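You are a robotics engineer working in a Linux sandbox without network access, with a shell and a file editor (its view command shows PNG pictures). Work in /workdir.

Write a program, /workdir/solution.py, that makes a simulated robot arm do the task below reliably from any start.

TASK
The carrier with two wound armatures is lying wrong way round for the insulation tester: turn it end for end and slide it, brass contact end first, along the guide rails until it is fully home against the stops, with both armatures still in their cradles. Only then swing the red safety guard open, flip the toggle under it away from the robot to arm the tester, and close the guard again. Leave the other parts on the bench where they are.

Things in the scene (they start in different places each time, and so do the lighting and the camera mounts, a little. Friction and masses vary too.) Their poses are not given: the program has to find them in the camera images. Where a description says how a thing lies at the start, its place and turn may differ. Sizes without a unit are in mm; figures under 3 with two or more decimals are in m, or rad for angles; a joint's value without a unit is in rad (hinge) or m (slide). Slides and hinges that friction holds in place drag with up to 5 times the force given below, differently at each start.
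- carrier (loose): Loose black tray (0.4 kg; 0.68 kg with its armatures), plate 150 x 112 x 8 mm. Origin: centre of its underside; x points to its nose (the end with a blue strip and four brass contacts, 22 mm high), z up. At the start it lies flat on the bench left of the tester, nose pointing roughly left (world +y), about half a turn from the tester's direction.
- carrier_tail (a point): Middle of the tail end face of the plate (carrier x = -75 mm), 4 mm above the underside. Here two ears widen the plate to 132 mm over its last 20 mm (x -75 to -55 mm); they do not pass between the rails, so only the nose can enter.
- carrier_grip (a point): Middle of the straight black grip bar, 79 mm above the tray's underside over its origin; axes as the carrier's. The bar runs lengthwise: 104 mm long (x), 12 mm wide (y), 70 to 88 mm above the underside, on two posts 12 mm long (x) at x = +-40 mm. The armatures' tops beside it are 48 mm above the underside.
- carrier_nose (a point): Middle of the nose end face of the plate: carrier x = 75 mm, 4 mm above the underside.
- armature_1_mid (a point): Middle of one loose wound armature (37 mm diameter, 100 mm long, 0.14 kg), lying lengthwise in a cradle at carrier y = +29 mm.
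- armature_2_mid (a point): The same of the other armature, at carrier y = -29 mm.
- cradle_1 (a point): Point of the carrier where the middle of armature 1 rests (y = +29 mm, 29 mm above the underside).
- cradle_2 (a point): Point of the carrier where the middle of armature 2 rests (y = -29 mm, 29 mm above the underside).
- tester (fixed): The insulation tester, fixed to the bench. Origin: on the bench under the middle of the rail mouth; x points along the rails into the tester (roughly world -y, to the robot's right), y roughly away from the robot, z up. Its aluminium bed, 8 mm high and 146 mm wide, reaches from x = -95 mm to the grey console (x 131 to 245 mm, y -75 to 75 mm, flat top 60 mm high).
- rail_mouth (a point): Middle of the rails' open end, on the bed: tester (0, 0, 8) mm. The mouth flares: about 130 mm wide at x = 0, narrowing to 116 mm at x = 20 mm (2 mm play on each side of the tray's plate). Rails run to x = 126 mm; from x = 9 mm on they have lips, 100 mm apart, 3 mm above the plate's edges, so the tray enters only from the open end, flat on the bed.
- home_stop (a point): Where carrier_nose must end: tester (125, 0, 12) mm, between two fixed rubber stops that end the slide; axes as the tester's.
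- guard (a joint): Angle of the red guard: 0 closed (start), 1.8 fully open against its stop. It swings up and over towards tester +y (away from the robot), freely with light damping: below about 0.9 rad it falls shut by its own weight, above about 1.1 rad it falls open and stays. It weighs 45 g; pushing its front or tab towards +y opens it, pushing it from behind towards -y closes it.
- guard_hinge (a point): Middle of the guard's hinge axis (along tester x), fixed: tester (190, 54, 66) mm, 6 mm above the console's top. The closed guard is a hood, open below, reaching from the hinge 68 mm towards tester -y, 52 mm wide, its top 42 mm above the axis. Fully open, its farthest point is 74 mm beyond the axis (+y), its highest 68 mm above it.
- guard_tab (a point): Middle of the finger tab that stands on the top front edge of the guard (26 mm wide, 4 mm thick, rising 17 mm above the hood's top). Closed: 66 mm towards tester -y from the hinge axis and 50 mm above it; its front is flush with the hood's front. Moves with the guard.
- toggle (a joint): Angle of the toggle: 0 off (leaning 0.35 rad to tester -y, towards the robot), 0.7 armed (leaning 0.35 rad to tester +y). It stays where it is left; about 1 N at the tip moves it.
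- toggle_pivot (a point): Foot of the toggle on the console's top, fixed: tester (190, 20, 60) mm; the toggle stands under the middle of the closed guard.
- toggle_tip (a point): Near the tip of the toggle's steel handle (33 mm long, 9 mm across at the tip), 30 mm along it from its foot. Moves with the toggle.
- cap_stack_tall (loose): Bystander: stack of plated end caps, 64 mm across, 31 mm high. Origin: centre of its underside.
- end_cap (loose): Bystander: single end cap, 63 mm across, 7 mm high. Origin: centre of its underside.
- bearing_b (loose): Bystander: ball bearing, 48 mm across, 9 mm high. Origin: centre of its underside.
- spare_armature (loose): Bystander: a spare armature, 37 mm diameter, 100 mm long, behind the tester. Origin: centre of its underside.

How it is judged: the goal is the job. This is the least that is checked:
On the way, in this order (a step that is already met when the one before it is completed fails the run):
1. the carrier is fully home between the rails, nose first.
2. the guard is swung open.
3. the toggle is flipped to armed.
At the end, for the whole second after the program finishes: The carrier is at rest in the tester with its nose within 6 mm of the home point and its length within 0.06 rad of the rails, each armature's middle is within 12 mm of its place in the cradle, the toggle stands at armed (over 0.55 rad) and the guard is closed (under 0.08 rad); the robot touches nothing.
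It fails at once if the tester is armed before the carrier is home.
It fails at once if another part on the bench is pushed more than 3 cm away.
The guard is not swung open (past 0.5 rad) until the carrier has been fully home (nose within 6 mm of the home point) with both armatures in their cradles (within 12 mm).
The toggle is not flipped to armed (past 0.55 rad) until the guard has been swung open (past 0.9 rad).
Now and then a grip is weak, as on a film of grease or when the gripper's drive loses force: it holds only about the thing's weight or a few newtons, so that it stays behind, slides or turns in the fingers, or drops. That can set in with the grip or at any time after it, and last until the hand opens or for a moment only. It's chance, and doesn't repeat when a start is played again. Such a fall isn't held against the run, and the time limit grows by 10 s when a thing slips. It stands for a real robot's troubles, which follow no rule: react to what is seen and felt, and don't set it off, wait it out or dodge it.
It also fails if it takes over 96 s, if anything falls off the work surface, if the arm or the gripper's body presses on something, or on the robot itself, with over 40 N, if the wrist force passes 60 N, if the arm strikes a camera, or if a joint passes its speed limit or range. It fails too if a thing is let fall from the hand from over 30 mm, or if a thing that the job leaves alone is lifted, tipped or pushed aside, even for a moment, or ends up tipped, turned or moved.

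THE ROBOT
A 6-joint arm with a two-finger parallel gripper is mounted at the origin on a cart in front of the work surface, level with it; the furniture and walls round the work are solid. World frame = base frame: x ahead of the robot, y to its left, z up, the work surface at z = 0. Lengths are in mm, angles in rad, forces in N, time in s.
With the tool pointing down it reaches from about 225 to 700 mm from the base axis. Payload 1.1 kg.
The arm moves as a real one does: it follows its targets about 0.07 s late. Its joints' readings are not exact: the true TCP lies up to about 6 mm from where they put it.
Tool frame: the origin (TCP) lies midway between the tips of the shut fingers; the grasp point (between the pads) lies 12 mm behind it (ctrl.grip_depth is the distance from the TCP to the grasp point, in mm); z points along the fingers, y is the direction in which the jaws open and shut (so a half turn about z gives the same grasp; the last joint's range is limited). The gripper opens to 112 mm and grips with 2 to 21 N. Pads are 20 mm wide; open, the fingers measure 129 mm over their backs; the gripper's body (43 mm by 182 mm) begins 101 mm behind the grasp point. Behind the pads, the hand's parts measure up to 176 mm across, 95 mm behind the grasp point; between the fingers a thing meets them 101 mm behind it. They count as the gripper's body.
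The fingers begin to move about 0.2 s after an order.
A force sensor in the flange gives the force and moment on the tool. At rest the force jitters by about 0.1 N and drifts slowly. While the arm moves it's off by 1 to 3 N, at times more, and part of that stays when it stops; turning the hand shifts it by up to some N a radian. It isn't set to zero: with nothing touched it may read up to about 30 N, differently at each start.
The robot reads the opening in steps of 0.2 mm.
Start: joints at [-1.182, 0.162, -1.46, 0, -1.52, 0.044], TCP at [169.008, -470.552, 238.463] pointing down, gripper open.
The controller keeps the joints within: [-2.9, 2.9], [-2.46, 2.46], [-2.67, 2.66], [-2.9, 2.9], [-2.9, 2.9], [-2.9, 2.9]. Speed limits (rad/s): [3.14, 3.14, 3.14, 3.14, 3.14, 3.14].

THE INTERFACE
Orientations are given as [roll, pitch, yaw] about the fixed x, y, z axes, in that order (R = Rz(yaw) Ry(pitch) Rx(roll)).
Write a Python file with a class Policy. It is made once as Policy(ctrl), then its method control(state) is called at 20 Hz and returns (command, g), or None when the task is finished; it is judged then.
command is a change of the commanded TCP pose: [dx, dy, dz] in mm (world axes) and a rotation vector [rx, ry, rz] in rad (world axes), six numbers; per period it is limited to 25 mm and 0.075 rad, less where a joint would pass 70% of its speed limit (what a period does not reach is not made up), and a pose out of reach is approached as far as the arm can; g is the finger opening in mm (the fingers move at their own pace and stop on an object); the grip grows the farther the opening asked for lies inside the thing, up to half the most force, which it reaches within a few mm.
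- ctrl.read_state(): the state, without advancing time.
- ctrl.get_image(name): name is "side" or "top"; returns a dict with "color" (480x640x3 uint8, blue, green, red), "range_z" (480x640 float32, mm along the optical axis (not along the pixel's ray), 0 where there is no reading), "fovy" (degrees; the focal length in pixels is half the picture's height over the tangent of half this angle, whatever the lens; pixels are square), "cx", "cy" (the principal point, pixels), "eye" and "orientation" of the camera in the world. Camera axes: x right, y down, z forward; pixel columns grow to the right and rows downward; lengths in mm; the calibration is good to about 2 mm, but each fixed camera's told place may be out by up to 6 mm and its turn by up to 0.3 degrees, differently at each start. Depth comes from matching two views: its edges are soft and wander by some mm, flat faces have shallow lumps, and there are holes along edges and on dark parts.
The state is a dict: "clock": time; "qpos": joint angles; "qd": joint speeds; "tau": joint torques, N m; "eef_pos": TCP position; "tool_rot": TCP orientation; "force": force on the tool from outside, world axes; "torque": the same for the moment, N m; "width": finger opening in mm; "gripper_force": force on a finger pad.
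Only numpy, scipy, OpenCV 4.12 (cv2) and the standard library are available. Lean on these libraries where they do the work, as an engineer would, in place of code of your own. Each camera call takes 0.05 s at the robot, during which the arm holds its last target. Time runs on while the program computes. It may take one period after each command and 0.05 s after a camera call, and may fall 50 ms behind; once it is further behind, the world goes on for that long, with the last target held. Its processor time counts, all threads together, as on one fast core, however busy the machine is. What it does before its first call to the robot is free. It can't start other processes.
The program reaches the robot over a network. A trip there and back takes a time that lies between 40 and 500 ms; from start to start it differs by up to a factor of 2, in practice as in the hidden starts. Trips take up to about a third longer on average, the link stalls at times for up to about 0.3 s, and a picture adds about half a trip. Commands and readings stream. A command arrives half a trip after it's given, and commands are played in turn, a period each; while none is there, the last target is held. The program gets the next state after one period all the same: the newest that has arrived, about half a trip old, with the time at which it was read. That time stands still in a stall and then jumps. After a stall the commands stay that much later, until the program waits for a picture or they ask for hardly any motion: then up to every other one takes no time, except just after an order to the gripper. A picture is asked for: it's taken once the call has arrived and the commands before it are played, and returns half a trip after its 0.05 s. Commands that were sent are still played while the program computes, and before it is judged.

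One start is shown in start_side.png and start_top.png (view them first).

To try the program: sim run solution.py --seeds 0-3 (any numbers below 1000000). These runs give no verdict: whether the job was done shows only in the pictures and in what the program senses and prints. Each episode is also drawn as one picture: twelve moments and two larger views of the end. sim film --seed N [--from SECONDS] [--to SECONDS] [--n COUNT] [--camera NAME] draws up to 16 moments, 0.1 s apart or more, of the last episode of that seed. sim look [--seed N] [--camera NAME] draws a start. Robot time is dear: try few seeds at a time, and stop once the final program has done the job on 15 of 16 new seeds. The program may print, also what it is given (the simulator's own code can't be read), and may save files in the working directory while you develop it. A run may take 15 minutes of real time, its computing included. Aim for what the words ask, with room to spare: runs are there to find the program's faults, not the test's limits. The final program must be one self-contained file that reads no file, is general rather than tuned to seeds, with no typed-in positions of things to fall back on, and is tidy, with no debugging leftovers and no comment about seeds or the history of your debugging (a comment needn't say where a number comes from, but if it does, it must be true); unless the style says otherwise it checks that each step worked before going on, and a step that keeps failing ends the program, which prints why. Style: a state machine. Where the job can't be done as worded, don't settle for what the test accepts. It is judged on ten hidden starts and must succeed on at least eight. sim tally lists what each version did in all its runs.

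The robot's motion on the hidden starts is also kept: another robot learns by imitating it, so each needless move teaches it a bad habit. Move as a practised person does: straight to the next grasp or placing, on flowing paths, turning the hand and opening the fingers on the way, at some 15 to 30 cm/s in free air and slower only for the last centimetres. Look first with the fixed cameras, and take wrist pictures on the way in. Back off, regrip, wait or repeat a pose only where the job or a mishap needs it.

View /workdir/start_side.png

View /workdir/start_top.png

```bash
cd /workdir; ls -la; sim --help; which sim; python3 -V; nproc
```

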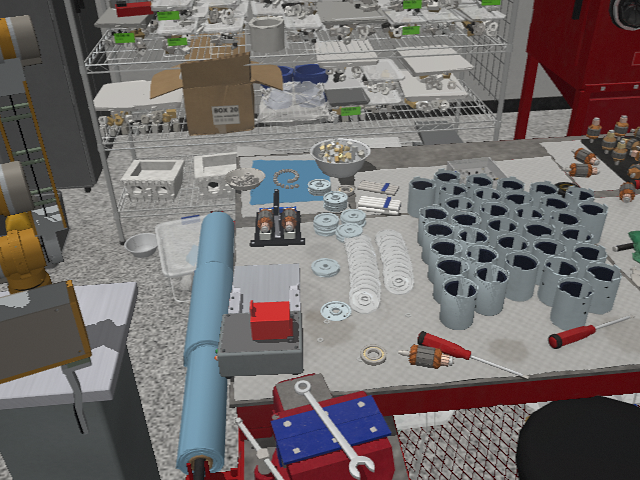

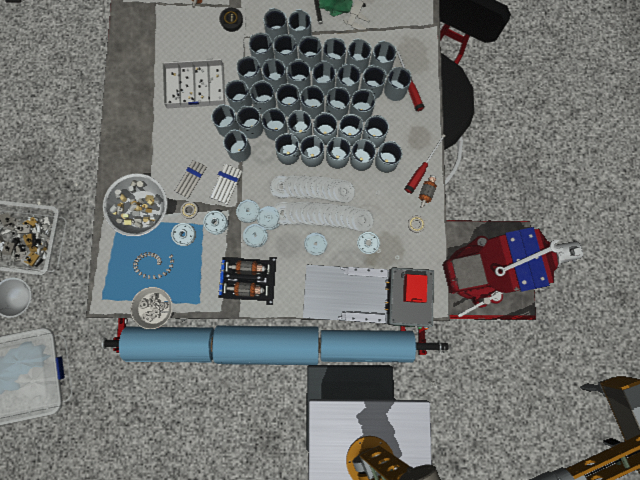

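```text
total 1120
drwxr-xr-x  3 agent agent   4096 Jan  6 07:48 .
drwxr-xr-x 23 root  root    4096 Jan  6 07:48 ..
drwxr-xr-x  2 agent agent   4096 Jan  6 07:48 pics
-rw-r--r--  1 agent agent 532138 Jan  1  1970 start_side.png
-rw-r--r--  1 agent agent 600102 Jan  1  1970 start_top.png
usage: sim [-h] {run,look,film,tally} ...

positional arguments:
  {run,look,film,tally}

options:
  -h, --help            show this help message and exit
/bin/sim
Python 3.13.15
4
```

```bash
cd /workdir; sim run --help; sim look --help; sim film --help; ls pics; mkdir -p d; cat > cap.py <<'E'
import numpy as np, pickle, time
class Policy:
    def __init__(s, ctrl):
        s.c=ctrl; s.n=0
        print([a for a in dir(ctrl) if not a.startswith('_')], ctrl.grip_depth)
    def control(s, st):
        print(st)
        d={'st':st}
        for k in ['top','side','top','side']:
            d.setdefault(k,[]).append(s.c.get_image(k)); print(s.c.read_state()['clock'])
        print({k:v for k,v in d['top'][0].items() if k not in('color','range_z')})
        print({k:v for k,v in d['side'][0].items() if k not in('color','range_z')})
        pickle.dump(d,open('d/cap_%d.pkl'%int(time.time()*1000),'wb'))
        return None
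E
sim run cap.py --seeds 0-5; ls -la d pics
```

```text
usage: sim run [-h] [--seeds SEEDS] [--film] program

positional arguments:
  program

options:
  -h, --help     show this help message and exit
  --seeds SEEDS
  --film
usage: sim look [-h] [--seed SEED] [--camera CAMERA]

options:
  -h, --help       show this help message and exit
  --seed SEED
  --camera CAMERA
usage: sim film [-h] [--seed SEED] [--from START] [--to STOP] [--n N]
                [--camera CAMERA]

options:
  -h, --help       show this help message and exit
  --seed SEED
  --from START
  --to STOP
  --n N
  --camera CAMERA
seed 0: ran (2.77 s)
  peaks (forces smoothed over 0.04 s; joint_speed as a share of its limit): {'wrist_N': 0.01, 'joint_speed': 0.0}
  printed:
    ['MotionError', 'get_image', 'grip_depth', 'read_state'] 11.5
    {'clock': 0.0, 'qpos': array([-1.18233922,  0.16150142, -1.46652322,  0.00291893, -1.51748598,
            0.04365016]), 'qd': array([ 1.78631369e-03, -1.47557224e-03, -3.67308713e-03, -2.24683464e-03,
           -3.52609309e-03, -1.13897860e-05]), 'tau': array([  0.03790032, -11.84600801,   7.72059655,  -0.49708192,
            -0.13127592,   0.01854376]), 'eef_pos': array([ 169.22962542, -468.98237612,  235.46009246]), 'tool_rot': array([-3.13885223,  0.00404162, -1.22614508]), 'force': array([  6.51591402,  12.42129193, -20.79913782]), 'torque': array([ 0.41016739, -0.02538309,  0.11442125]), 'gripper_force': 0.0, 'width': 111.655}
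    0.2583
    0.6333
    1.0083
    1.3417
    {'fovy': 50.04145840953848, 'cx': 311.6845329945596, 'cy': 234.50432976839636, 'eye': array([ 389.10997185,  166.06464906, 1396.66197662]), 'orientation': array([-3.00336256e+00, -2.02733755e-03, -1.56815982e+00])}
    {'fovy': 42.78523587870277, 'cx': 314.8334107967135, 'cy': 234.48265066788554, 'eye': array([ 455.98964486, -961.30288534,  795.88910544]), 'orientation': array([-2.135759  ,  0.01986149, -0.09878033])}
seed 1: ran (2.6 s)
  peaks (forces smoothed over 0.04 s; joint_speed as a share of its limit): {'wrist_N': 0.01, 'joint_speed': 0.0}
  printed:
    ['MotionError', 'get_image', 'grip_depth', 'read_state'] 11.5
    {'clock': 0.0, 'qpos': array([-1.18233765,  0.16150286, -1.46652541,  0.00291737, -1.51748553,
            0.04365431]), 'qd': array([-0.00083423,  0.00037173, -0.00311417, -0.00082738,  0.00376607,
            0.00329514]), 'tau': array([  0.04794105, -11.90672425,   7.74351298,  -0.49020573,
            -0.0801106 ,   0.0431408 ]), 'eef_pos': array([ 169.229699  , -468.98178992,  235.45847432]), 'tool_rot': array([-3.13885394,  0.00404475, -1.22614758]), 'force': array([  1.82147454, -11.91451487,  -5.36530682]), 'torque': array([0.03815465, 0.00200863, 0.0240613 ]), 'gripper_force': 0.0, 'width': 111.655}
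    0.2167
    0.575
    0.8667
    1.2167
    {'fovy': 50.04145840953848, 'cx': 311.6845329945596, 'cy': 234.50432976839636, 'eye': array([ 388.8862021 ,  155.37405451, 1392.17822419]), 'orientation': array([-3.0278585 , -0.00444302, -1.58999661])}
    {'fovy': 42.78523587870277, 'cx': 314.8334107967135, 'cy': 234.48265066788554, 'eye': array([ 473.5719493 , -956.31128254,  819.09166926]), 'orientation': array([-2.16822562,  0.00948015, -0.07929986])}
seed 2: ran (2.23 s)
  peaks (forces smoothed over 0.04 s; joint_speed as a share of its limit): {'wrist_N': 0.01, 'joint_speed': 0.0}
  printed:
    ['MotionError', 'get_image', 'grip_depth', 'read_state'] 11.5
    {'clock': 0.0, 'qpos': array([-1.18233553,  0.16150291, -1.4665244 ,  0.00291879, -1.51748724,
            0.04365557]), 'qd': array([-0.0013068 , -0.00199426,  0.00253166,  0.0006976 ,  0.00192987,
           -0.00279785]), 'tau': array([  0.03806665, -11.94753837,   7.71878709,  -0.49800496,
            -0.12707456,  -0.03332984]), 'eef_pos': array([ 169.23102934, -468.98108211,  235.45884029]), 'tool_rot': array([-3.13885257,  0.00404557, -1.2261468 ]), 'force': array([ -0.4880926 ,  -4.48020634, -17.86866782]), 'torque': array([ 0.1024623 , -0.26769641,  0.06581382]), 'gripper_force': 0.0, 'width': 111.655}
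    0.2333
    0.45
    0.65
    0.875
    {'fovy': 50.04145840953848, 'cx': 311.6845329945596, 'cy': 234.50432976839636, 'eye': array([ 375.15812475,  147.84948893, 1421.0471958 ]), 'orientation': array([-3.00734754,  0.00677046, -1.60001495])}
    {'fovy': 42.78523587870277, 'cx': 314.8334107967135, 'cy': 234.48265066788554, 'eye': array([ 478.65102089, -961.36393439,  814.17874313]), 'orientation': array([-2.12953   ,  0.01381644, -0.08969474])}
seed 3: ran (2.58 s)
  peaks (forces smoothed over 0.04 s; joint_speed as a share of its limit): {'wrist_N': 0.01, 'joint_speed': 0.0}
  printed:
    ['MotionError', 'get_image', 'grip_depth', 'read_state'] 11.5
    {'clock': 0.0, 'qpos': array([-1.18233705,  0.16150263, -1.46652597,  0.00291861, -1.51748342,
            0.04365348]), 'qd': array([-0.00193088,  0.00159712,  0.00053656,  0.00145195, -0.00111494,
           -0.00190793]), 'tau': array([-6.86478316e-04, -1.20161102e+01,  7.70835590e+00, -4.46058809e-01,
           -1.05225202e-01, -6.61697813e-03]), 'eef_pos': array([ 169.23051293, -468.98197258,  235.45829796]), 'tool_rot': array([-3.13885263,  0.00404302, -1.22614624]), 'force': array([5.88509309, 0.03621337, 0.6665459 ]), 'torque': array([-0.01305462, -0.07475885,  0.05424653]), 'gripper_force': 0.0, 'width': 111.655}
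    0.225
    0.575
    0.8917
    1.2
    {'fovy': 50.04145840953848, 'cx': 311.6845329945596, 'cy': 234.50432976839636, 'eye': array([ 390.40843507,  147.4233675 , 1415.9641007 ]), 'orientation': array([-3.02058024,  0.00417564, -1.5832272 ])}
    {'fovy': 42.78523587870277, 'cx': 314.8334107967135, 'cy': 234.48265066788554, 'eye': array([ 455.60363276, -963.82066336,  810.87524992]), 'orientation': array([-2.14720908, -0.02449652, -0.08300335])}
seed 4: ran (2.32 s)
  peaks (forces smoothed over 0.04 s; joint_speed as a share of its limit): {'wrist_N': 0.01, 'joint_speed': 0.0}
  printed:
    ['MotionError', 'get_image', 'grip_depth', 'read_state'] 11.5
    {'clock': 0.0, 'qpos': array([-1.18233728,  0.16150292, -1.46652485,  0.00291987, -1.5174852 ,
            0.04365338]), 'qd': array([-0.00052284,  0.00060107, -0.00095604, -0.00236119, -0.00211537,
            0.00089003]), 'tau': array([  0.02999177, -11.98346364,   7.7081485 ,  -0.47964339,
            -0.16848291,  -0.02531445]), 'eef_pos': array([ 169.23071164, -468.98170112,  235.45859967]), 'tool_rot': array([-3.13885141,  0.00404403, -1.22614641]), 'force': array([-14.71457596,  -1.28516628,  -4.41962926]), 'torque': array([-0.06688187,  0.40198919,  0.12231022]), 'gripper_force': 0.0, 'width': 111.655}
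    0.2
    0.4417
    0.6917
    0.95
    {'fovy': 50.04145840953848, 'cx': 311.6845329945596, 'cy': 234.50432976839636, 'eye': array([ 391.07627584,  153.58078024, 1388.77596347]), 'orientation': array([-3.00125737, -0.00437241, -1.60351561])}
    {'fovy': 42.78523587870277, 'cx': 314.8334107967135, 'cy': 234.48265066788554, 'eye': array([ 462.58907706, -955.04088495,  819.65375834]), 'orientation': array([-2.1487437 , -0.01845295, -0.0830498 ])}
seed 5: ran (2.71 s)
  peaks (forces smoothed over 0.04 s; joint_speed as a share of its limit): {'wrist_N': 0.01, 'joint_speed': 0.0}
  printed:
    ['MotionError', 'get_image', 'grip_depth', 'read_state'] 11.5
    {'clock': 0.0, 'qpos': array([-1.18233694,  0.16150126, -1.46652526,  0.00291621, -1.51748491,
            0.0436514 ]), 'qd': array([ 9.21054676e-04,  3.70309548e-03, -1.72565291e-03, -4.05195150e-03,
            8.01616930e-04, -7.09723937e-05]), 'tau': array([  0.0345717 , -12.06832531,   7.66177188,  -0.45830246,
            -0.1809101 ,   0.02157939]), 'eef_pos': array([ 169.22976737, -468.98198609,  235.45938033]), 'tool_rot': array([-3.13885498,  0.00404231, -1.2261439 ]), 'force': array([  2.79984314, -14.59443949,  -2.86904646]), 'torque': array([-1.0040013 , -0.10930864, -0.43458866]), 'gripper_force': 0.0, 'width': 111.655}
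    0.425
    0.7167
    1.0083
    1.3
    {'fovy': 50.04145840953848, 'cx': 311.6845329945596, 'cy': 234.50432976839636, 'eye': array([ 365.49539906,  153.76530888, 1418.78416442]), 'orientation': array([-2.99568861e+00, -1.26127469e-03, -1.59053571e+00])}
    {'fovy': 42.78523587870277, 'cx': 314.8334107967135, 'cy': 234.48265066788554, 'eye': array([ 484.52777892, -966.50527751,  804.97189625]), 'orientation': array([-2.13156054,  0.01693924, -0.06828872])}
6 run
d:
total 50432
drwxr-xr-x 2 agent agent    4096 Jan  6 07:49 .
drwxr-xr-x 4 agent agent    4096 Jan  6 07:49 ..
-rw-r--r-- 1 agent agent 8603416 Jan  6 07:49 cap_1799221777974.pkl
-rw-r--r-- 1 agent agent 8603416 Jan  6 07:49 cap_1799221778268.pkl
-rw-r--r-- 1 agent agent 8603416 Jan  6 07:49 cap_1799221778374.pkl
-rw-r--r-- 1 agent agent 8603416 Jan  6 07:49 cap_1799221778526.pkl
-rw-r--r-- 1 agent agent 8603416 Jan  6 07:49 cap_1799221787266.pkl
-rw-r--r-- 1 agent agent 8603416 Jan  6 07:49 cap_1799221787721.pkl

pics:
total 8
drwxr-xr-x 2 agent agent 4096 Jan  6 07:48 .
drwxr-xr-x 4 agent agent 4096 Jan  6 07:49 ..
```

```bash
cd /workdir; cat > viz.py <<'E'
import numpy as np, pickle, glob, cv2
from scipy.spatial.transform import Rotation as Ro
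def cam(im):
    f=240/np.tan(np.radians(im['fovy'])/2)
    return f,Ro.from_euler('xyz',im['orientation']).as_matrix(),np.array(im['eye'])
def cloud(im):
    f,R,e=cam(im); v,u=np.mgrid[:480,:640]; z=im['range_z']
    return np.stack([(u-im['cx'])/f*z,(v-im['cy'])/f*z,z],-1)@R.T+e
def proj(im,P):
    f,R,e=cam(im); p=(np.asarray(P)-e)@R
    return np.stack([p[...,0]/p[...,2]*f+im['cx'],p[...,1]/p[...,2]*f+im['cy']],-1)
def load(): return [pickle.load(open(f,'rb')) for f in sorted(glob.glob('d/cap_*.pkl'))]
if __name__=='__main__':
    D=load()
    for k,(x0,x1,y0,y1) in dict(top=(190,460,220,340),side=(180,380,170,400)).items():
        rows=[]
        for d in D[:3]:
            im=d[k][0]; P=cloud(im)
            h=cv2.applyColorMap(np.clip((P[...,2]+20)*2,0,255).astype(np.uint8),cv2.COLORMAP_TURBO); h[im['range_z']==0]=0
            rows.append(np.hstack([cv2.resize(a[y0:y1,x0:x1],None,fx=3,fy=3,interpolation=cv2.INTER_NEAREST) for a in (im['color'],h)]))
        cv2.imwrite(f'd/{k}.png',np.vstack(rows if k=='top' else rows[:2]))
    cv2.imwrite('d/all.png',np.vstack([np.hstack([cv2.resize(d['top'][0]['color'][170:370,130:470],None,fx=1.6,fy=1.6) for d in D[i:i+3]]) for i in (0,3)]))
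E
python3 viz.py; sim look --seed 0 --camera x; ls pics
```

View /workdir/d/top.png

View /workdir/d/side.png

View /workdir/d/all.png

```text
refused: cameras: side, top
```

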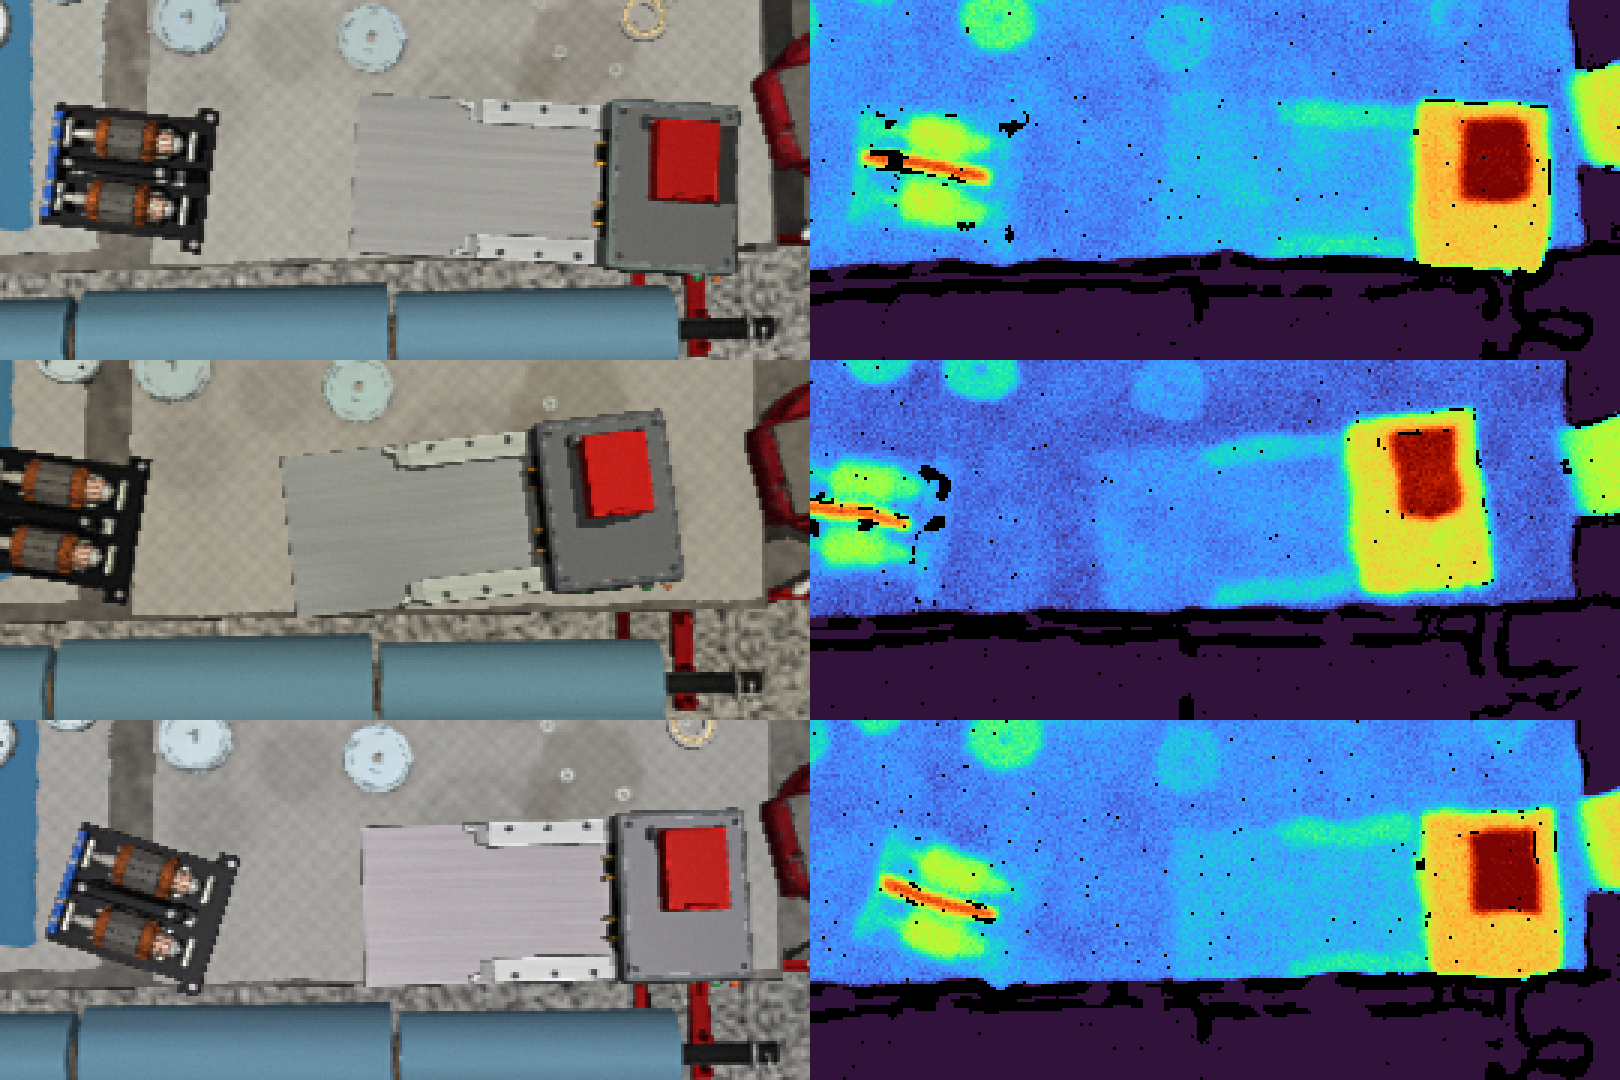

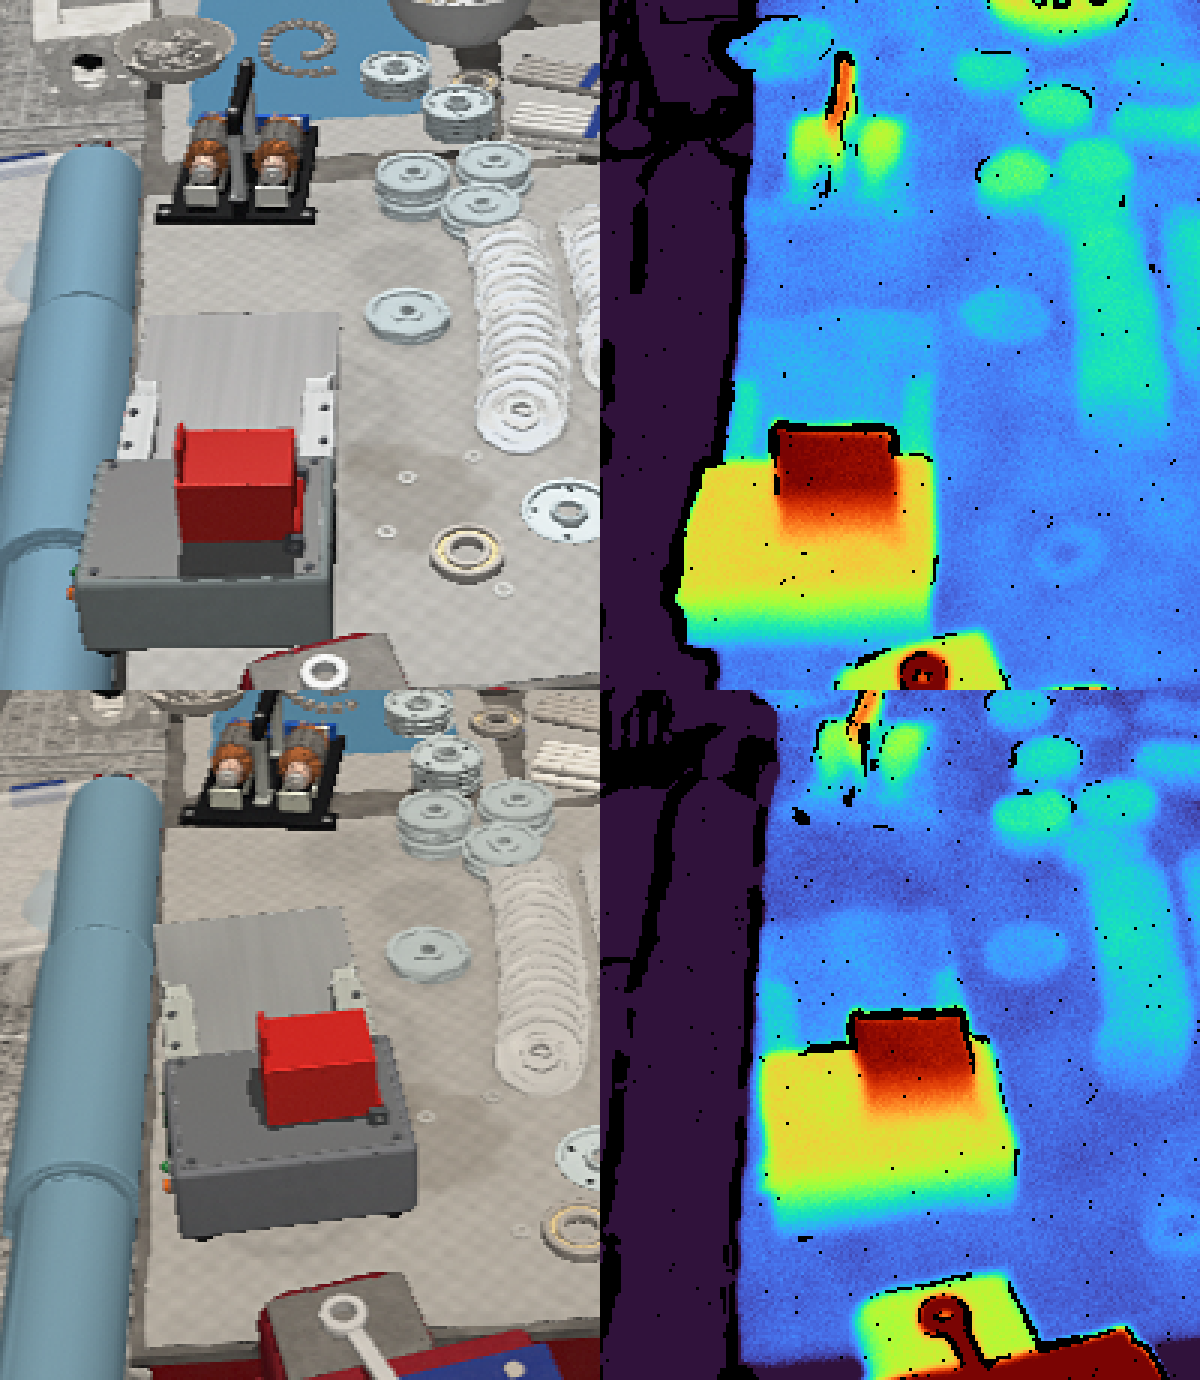

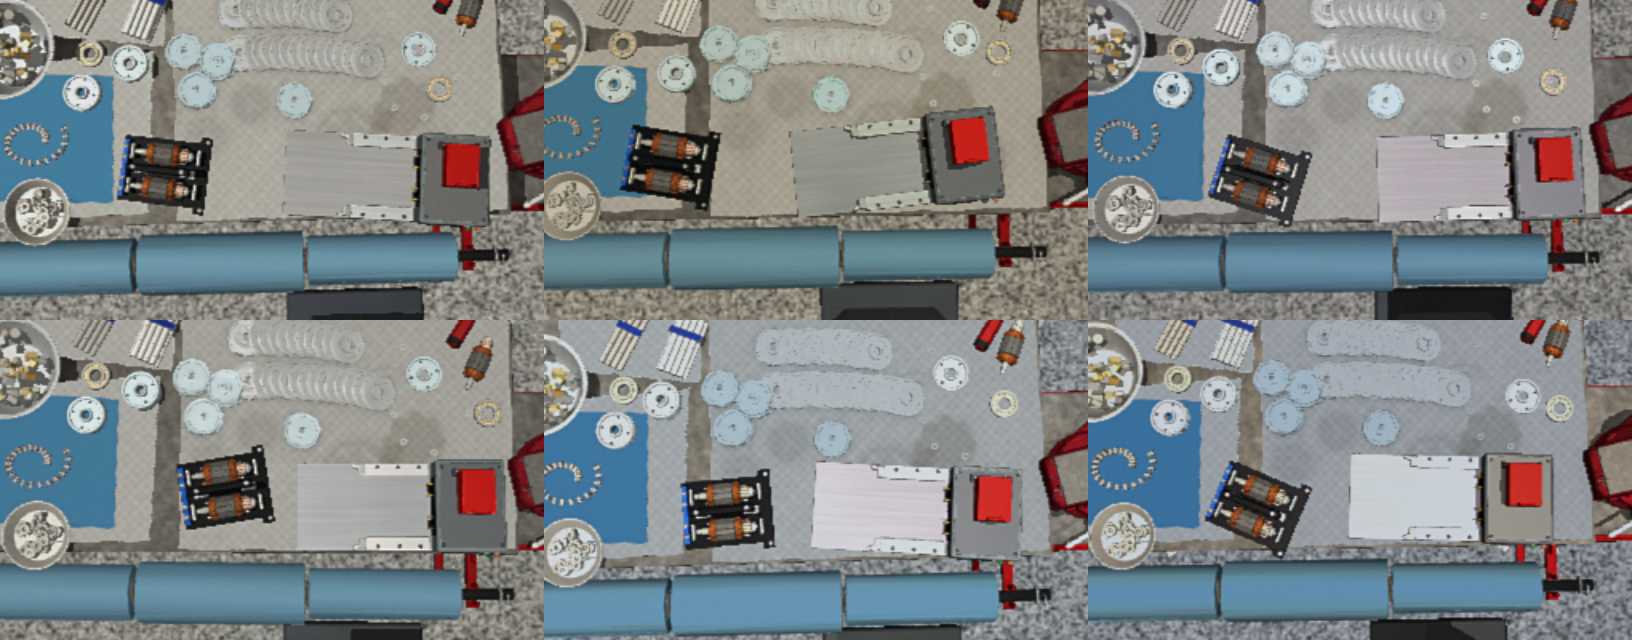

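```bash
cd /workdir; cat > v2.py <<'E'
from viz import *
D=load()
rows=[]
for d in D[:3]:
    r=[]
    for k in('top','side'):
        im=d[k][0]; P=cloud(im)
        m=(P[...,0]>310)&(P[...,0]<900)&(P[...,1]>-150)&(P[...,1]<500)&(abs(P[...,2])<14)&(im['range_z']>0)
        q=P[m]; A=np.c_[q[:,0]-370,q[:,1]-100,np.ones(len(q))]; w=np.ones(len(q),bool)
        for t in (8,5,4,3):
            c=np.linalg.lstsq(A[w],q[w,2],rcond=None)[0]; w=abs(q[:,2]-A@c)<t
        dz=(d[k][1]['range_z']-im['range_z'])[m]
        print(k,c.round(4),np.std((q[:,2]-A@c)[w]),np.median(abs(dz)), np.abs(d[k][1]['color'].astype(int)-im['color']).mean())
        h=cv2.applyColorMap(np.clip((P[...,2]+10)*10,0,255).astype(np.uint8),cv2.COLORMAP_TURBO); r.append(h)
    rows.append(np.hstack(r))
cv2.imwrite('d/a.png',np.vstack(rows[:2]))
d=D[2]
z=lambda a:cv2.resize(a,None,fx=7,fy=7,interpolation=cv2.INTER_CUBIC)
g=lambda a:(255*(a/255.)**0.6).astype(np.uint8)
cv2.imwrite('d/b.png',np.vstack([z(d['top'][0]['color'][235:325,190:450]),z(g(d['side'][0]['color'][170:260,170:430]))]))
E
python3 v2.py
```

View /workdir/d/a.png

View /workdir/d/b.png

```text
top [-2.0000e-03  4.0000e-04  4.6135e+00] 1.6790478607910608 3.2053223 1.343591579861111
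side [9.00e-04 4.60e-03 2.06e+00] 1.6012920927566336 3.2335815 0.8374934895833334
top [-4.100e-03  4.000e-04 -9.065e-01] 1.681193428340618 3.163025 1.3695562065972222
side [-0.005   0.0022 -2.0673] 1.608625908767539 3.258545 0.8415831163194445
top [-4.1000e-03 -5.7000e-03  5.1984e+00] 1.6641465377082272 3.1063843 1.352648654513889
side [-2.3000e-03 -2.9000e-03 -2.4488e+00] 1.6459527939726115 3.4320679 0.8993489583333333
```

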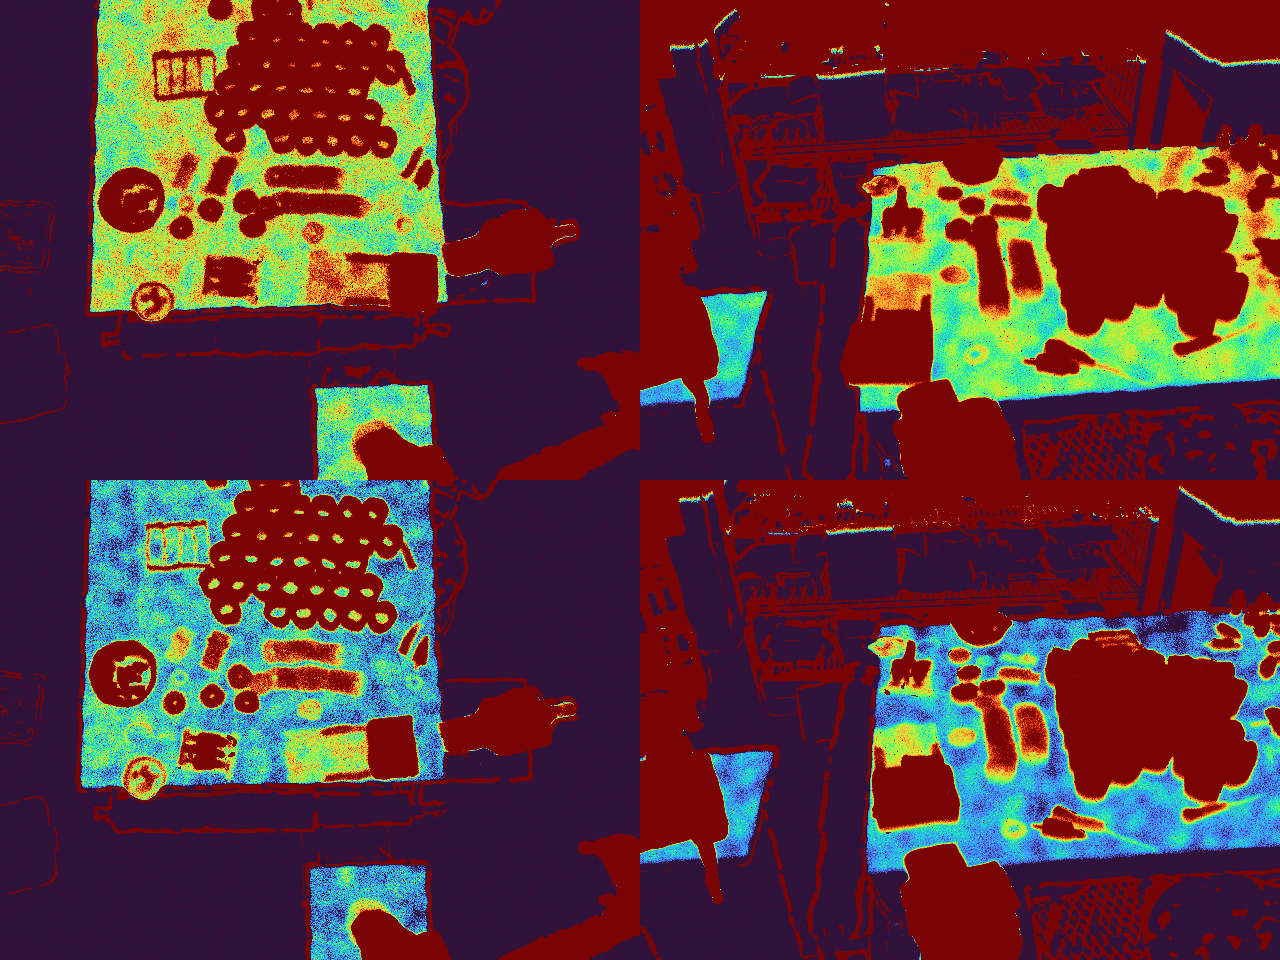

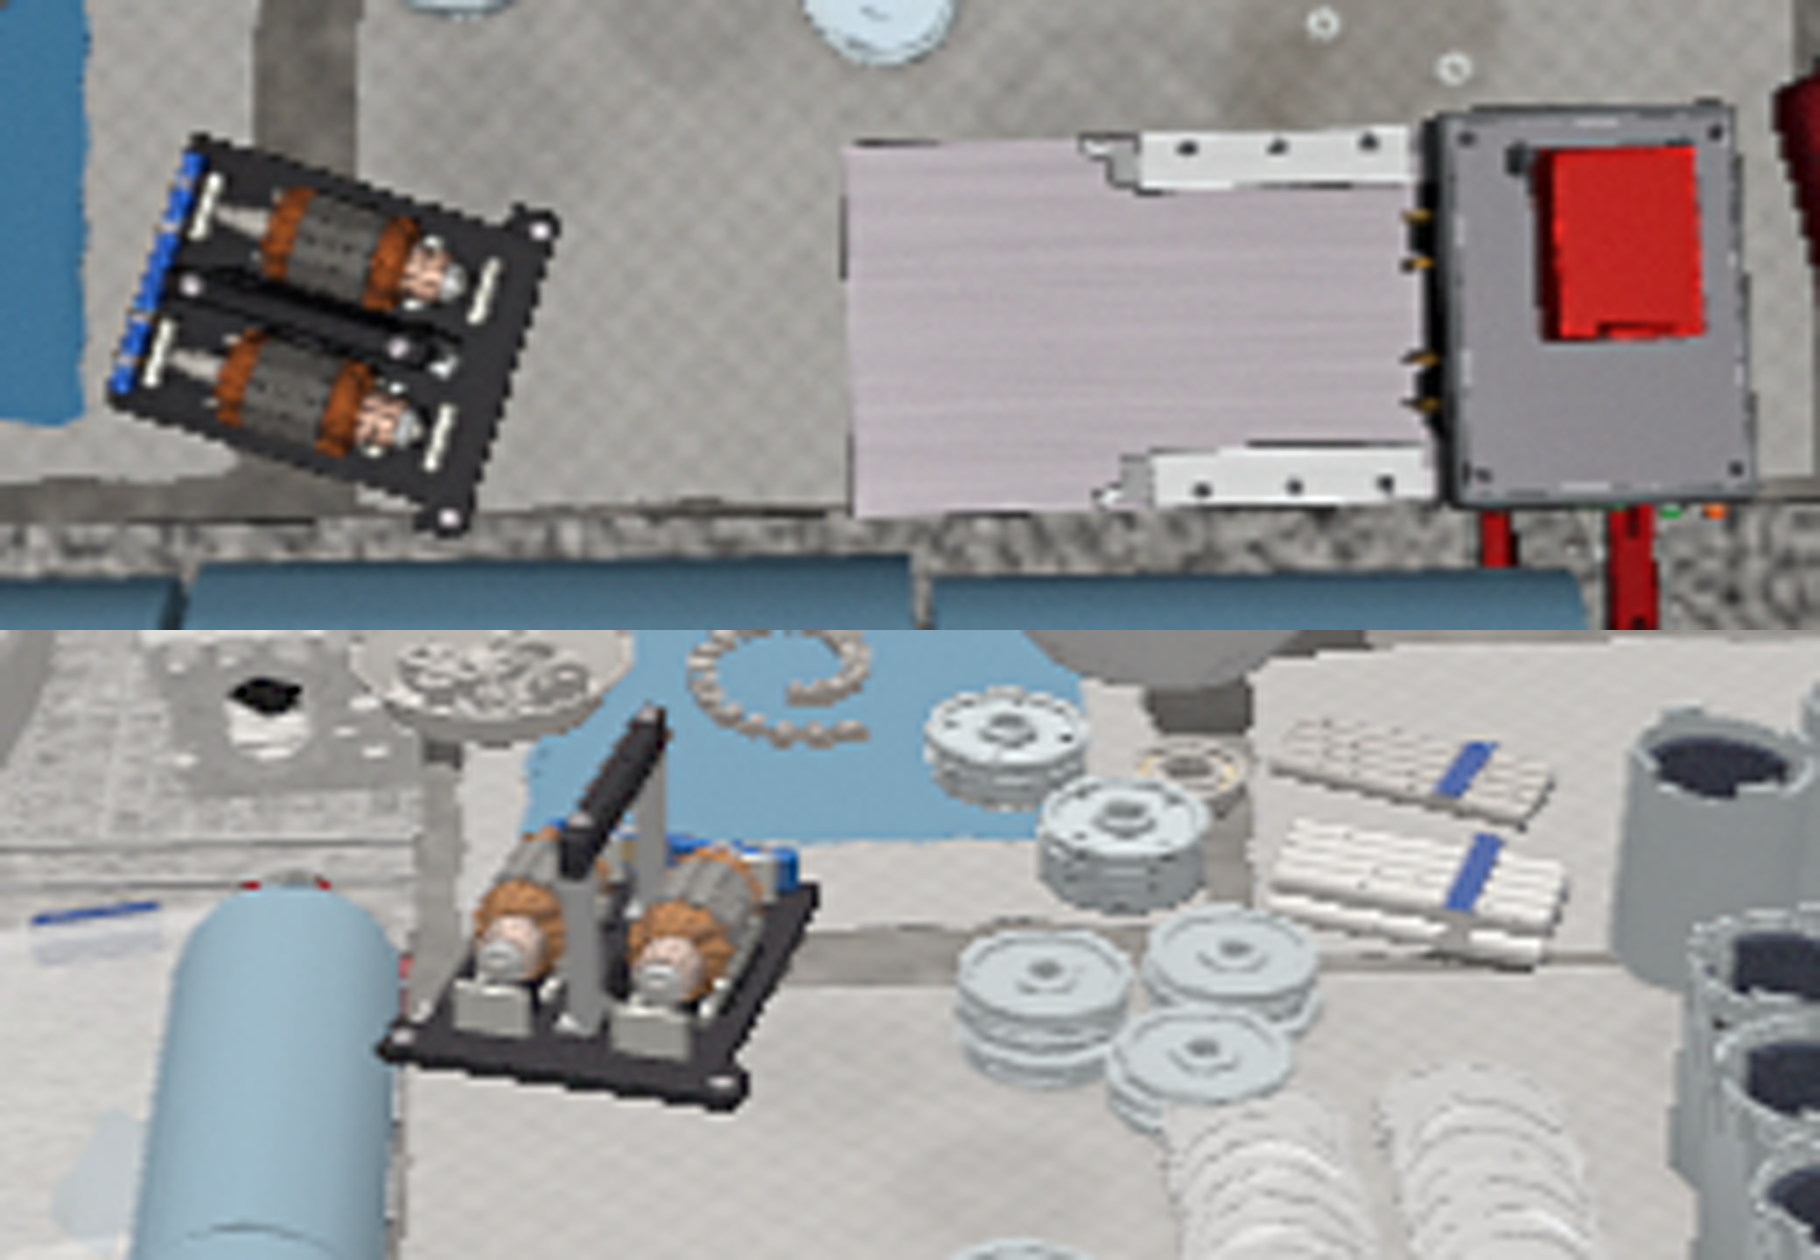

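```bash
cd /workdir; cat > per.py <<'E'
import cv2
import numpy as np
from scipy.ndimage import map_coordinates
from scipy.optimize import least_squares
from scipy.spatial.transform import Rotation

def wrap(a): return (a+np.pi)%(2*np.pi)-np.pi
def place(pose, pts):
    """pose = x,y,z,yaw"""
    c,s=np.cos(pose[3]),np.sin(pose[3])
    return np.asarray(pts,float)@np.array([[c,s,0],[-s,c,0],[0,0,1]])+pose[:3]
def local(pose, pts):
    c,s=np.cos(pose[3]),np.sin(pose[3])
    return (np.asarray(pts,float)-pose[:3])@np.array([[c,-s,0],[s,c,0],[0,0,1]])
class View:
    def __init__(s,im,mount=None):
        s.bgr=im['color']; s.depth=im['range_z']
        s.f=240/np.tan(np.radians(im['fovy'])/2); s.c=np.array([im['cx'],im['cy']])
        s.R=Rotation.from_euler('xyz',im['orientation']).as_matrix(); s.eye=np.array(im['eye'],float)
        if mount is None: s.level()
        else: s.R,s.eye=mount
    def points(s,mask):
        v,u=np.nonzero(mask&(s.depth>0)); z=s.depth[v,u]
        return np.c_[(u-s.c[0])/s.f*z,(v-s.c[1])/s.f*z,z]@s.R.T+s.eye
    def level(s):
        m=np.zeros(s.depth.shape,bool); m[::2,::2]=1
        p=s.points(m); p=p[(p[:,0]>300)&(p[:,0]<1100)&(p[:,1]>-250)&(p[:,1]<650)&(abs(p[:,2])<20)]
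        A=np.c_[p[:,:2]-s.eye[:2],np.ones(len(p))]; k=abs(p[:,2]-np.median(p[:,2]))<8
        for t in (7,6,5,5,5):
            c=np.linalg.lstsq(A[k],p[k,2],rcond=None)[0]; k=abs(p[:,2]-A@c)<t
        s.R=Rotation.from_rotvec([-c[1],c[0],0]).as_matrix()@s.R; s.eye=s.eye-[0,0,c[2]]
    def px(s,P):
        p=(np.asarray(P,float)-s.eye)@s.R
        return p[...,:2]/p[...,2:]*s.f+s.c
    def sample(s,img,uv):
        return cv2.remap(img,uv[...,0].astype(np.float32),uv[...,1].astype(np.float32),cv2.INTER_LINEAR,borderMode=cv2.BORDER_REPLICATE)
def rough_tester(v):
    b,g,r=cv2.split(v.bgr.astype(np.int16))
    p=v.points((r>2.5*g)&(r>2.5*b)&(r>90)); p=p[(abs(p[:,2]-108)<12)&(p[:,0]>200)&(p[:,0]<600)&(p[:,1]>-250)]
    c=np.median(p,0)
    q=v.points(np.ones(v.depth.shape,bool)); q=q[(np.hypot(*(q-c)[:,:2].T)<120)&(abs(q[:,2]-60)<8)]
    best=None
    for yaw in -np.pi/2+np.arange(-.5,.5,.02):
        pose=np.r_[c[:2],0,yaw]; pose[:3]=place(pose,[-190,-20,0]); l=local(pose,q)
        sc=((abs(l[:,0]-188)<57)&(abs(l[:,1])<75)).sum()
        if best is None or sc>best[0]: best=sc,pose
    return best[1]
def rough_carrier(v):
    b,g,r=cv2.split(v.bgr.astype(np.float32))
    cop=(r>1.45*g)&(g>1.3*b)&(r>60)&(r<3*g)
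    p=v.points(cop); p=p[(abs(p[:,2]-42)<20)&(p[:,0]>200)&(p[:,0]<520)&(p[:,1]>-150)&(p[:,1]<550)]
    c=np.median(p,0); c=p[np.linalg.norm(p-c,axis=1)<90].mean(0)
    dark=cv2.blur((np.maximum(np.maximum(b,g),r)<55).astype(np.float32),(2,2))
    blue=((b>1.6*g)&(b>2.5*r)&(b>70)).astype(np.float32)
    xs=np.arange(-70,71,10.);ys=np.arange(-50,51,10.)
    ins=np.array([(x,y,8) for x in xs for y in(-52,52)]+[(-70,y,8) for y in ys])
    out=np.array([(x,y,0) for x in xs[3:] for y in(-64,64)]+[(x,y,0) for y in ys for x in(-83,83)])
    bl=np.array([(71,y,20) for y in ys[1:-1]])
    off=np.array([(x,y,0) for x in range(-15,16,3) for y in range(-15,16,3)])[:,None]
    best=None
    for yaw in np.arange(-np.pi,np.pi,.07):
        pose=np.r_[c[:2],0,yaw]
        f=lambda im,m:v.sample(im,v.px(place(pose,m)+off)).mean(1)
        sc=f(dark,ins)-f(dark,out)+.5*f(blue,bl); i=sc.argmax()
        if best is None or sc[i]>best[0]: best=sc[i],pose+np.r_[off[i,0],0]
    return best[1]
def ortho(v,pose,z,xr,yr,res=.5):
    X,Y=np.meshgrid(np.arange(*xr,res),np.arange(yr[1],yr[0],-res))
    return v.sample(v.bgr,v.px(place(pose,np.stack([X,Y,X*0+z],-1))))
E
cat > v3.py <<'E'
from viz import load
from per import *
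rows=[]
for d in load():
    v=View(d['top'][0]); s=View(d['side'][0]); T=rough_tester(v); C=rough_carrier(v)
    print(T.round(2),rough_tester(s).round(2),C.round(2))
    rows.append(np.hstack([ortho(v,T,20,(-110,260),(-90,90),.7),ortho(s,T,20,(-110,260),(-90,90),.7),ortho(v,C,8,(-90,90),(-90,90),.7)]))
cv2.imwrite('d/a.png',np.vstack(rows))
E
python3 v3.py
```

View /workdir/d/a.png

```text
[437.37  70.35   0.    -1.63] [441.35  66.81   0.    -1.67] [453.66 365.95   0.     1.41]
[445.88 122.61   0.    -1.51] [459.76 108.95   0.    -1.57] [450.06 420.46   0.     1.41]
[439.41  68.71   0.    -1.57] [441.54  67.11   0.    -1.57] [438.77 358.47   0.     1.27]
[444.08  59.92   0.    -1.57] [452.98  51.08   0.    -1.63] [471.95 272.11   0.     1.76]
[455.95  89.53   0.    -1.71] [454.14  72.98   0.    -1.69] [446.4  322.96   0.     1.62]
[454.11 108.97   0.    -1.63] [447.35  94.66   0.    -1.65] [438.25 356.62   0.     1.13]
```

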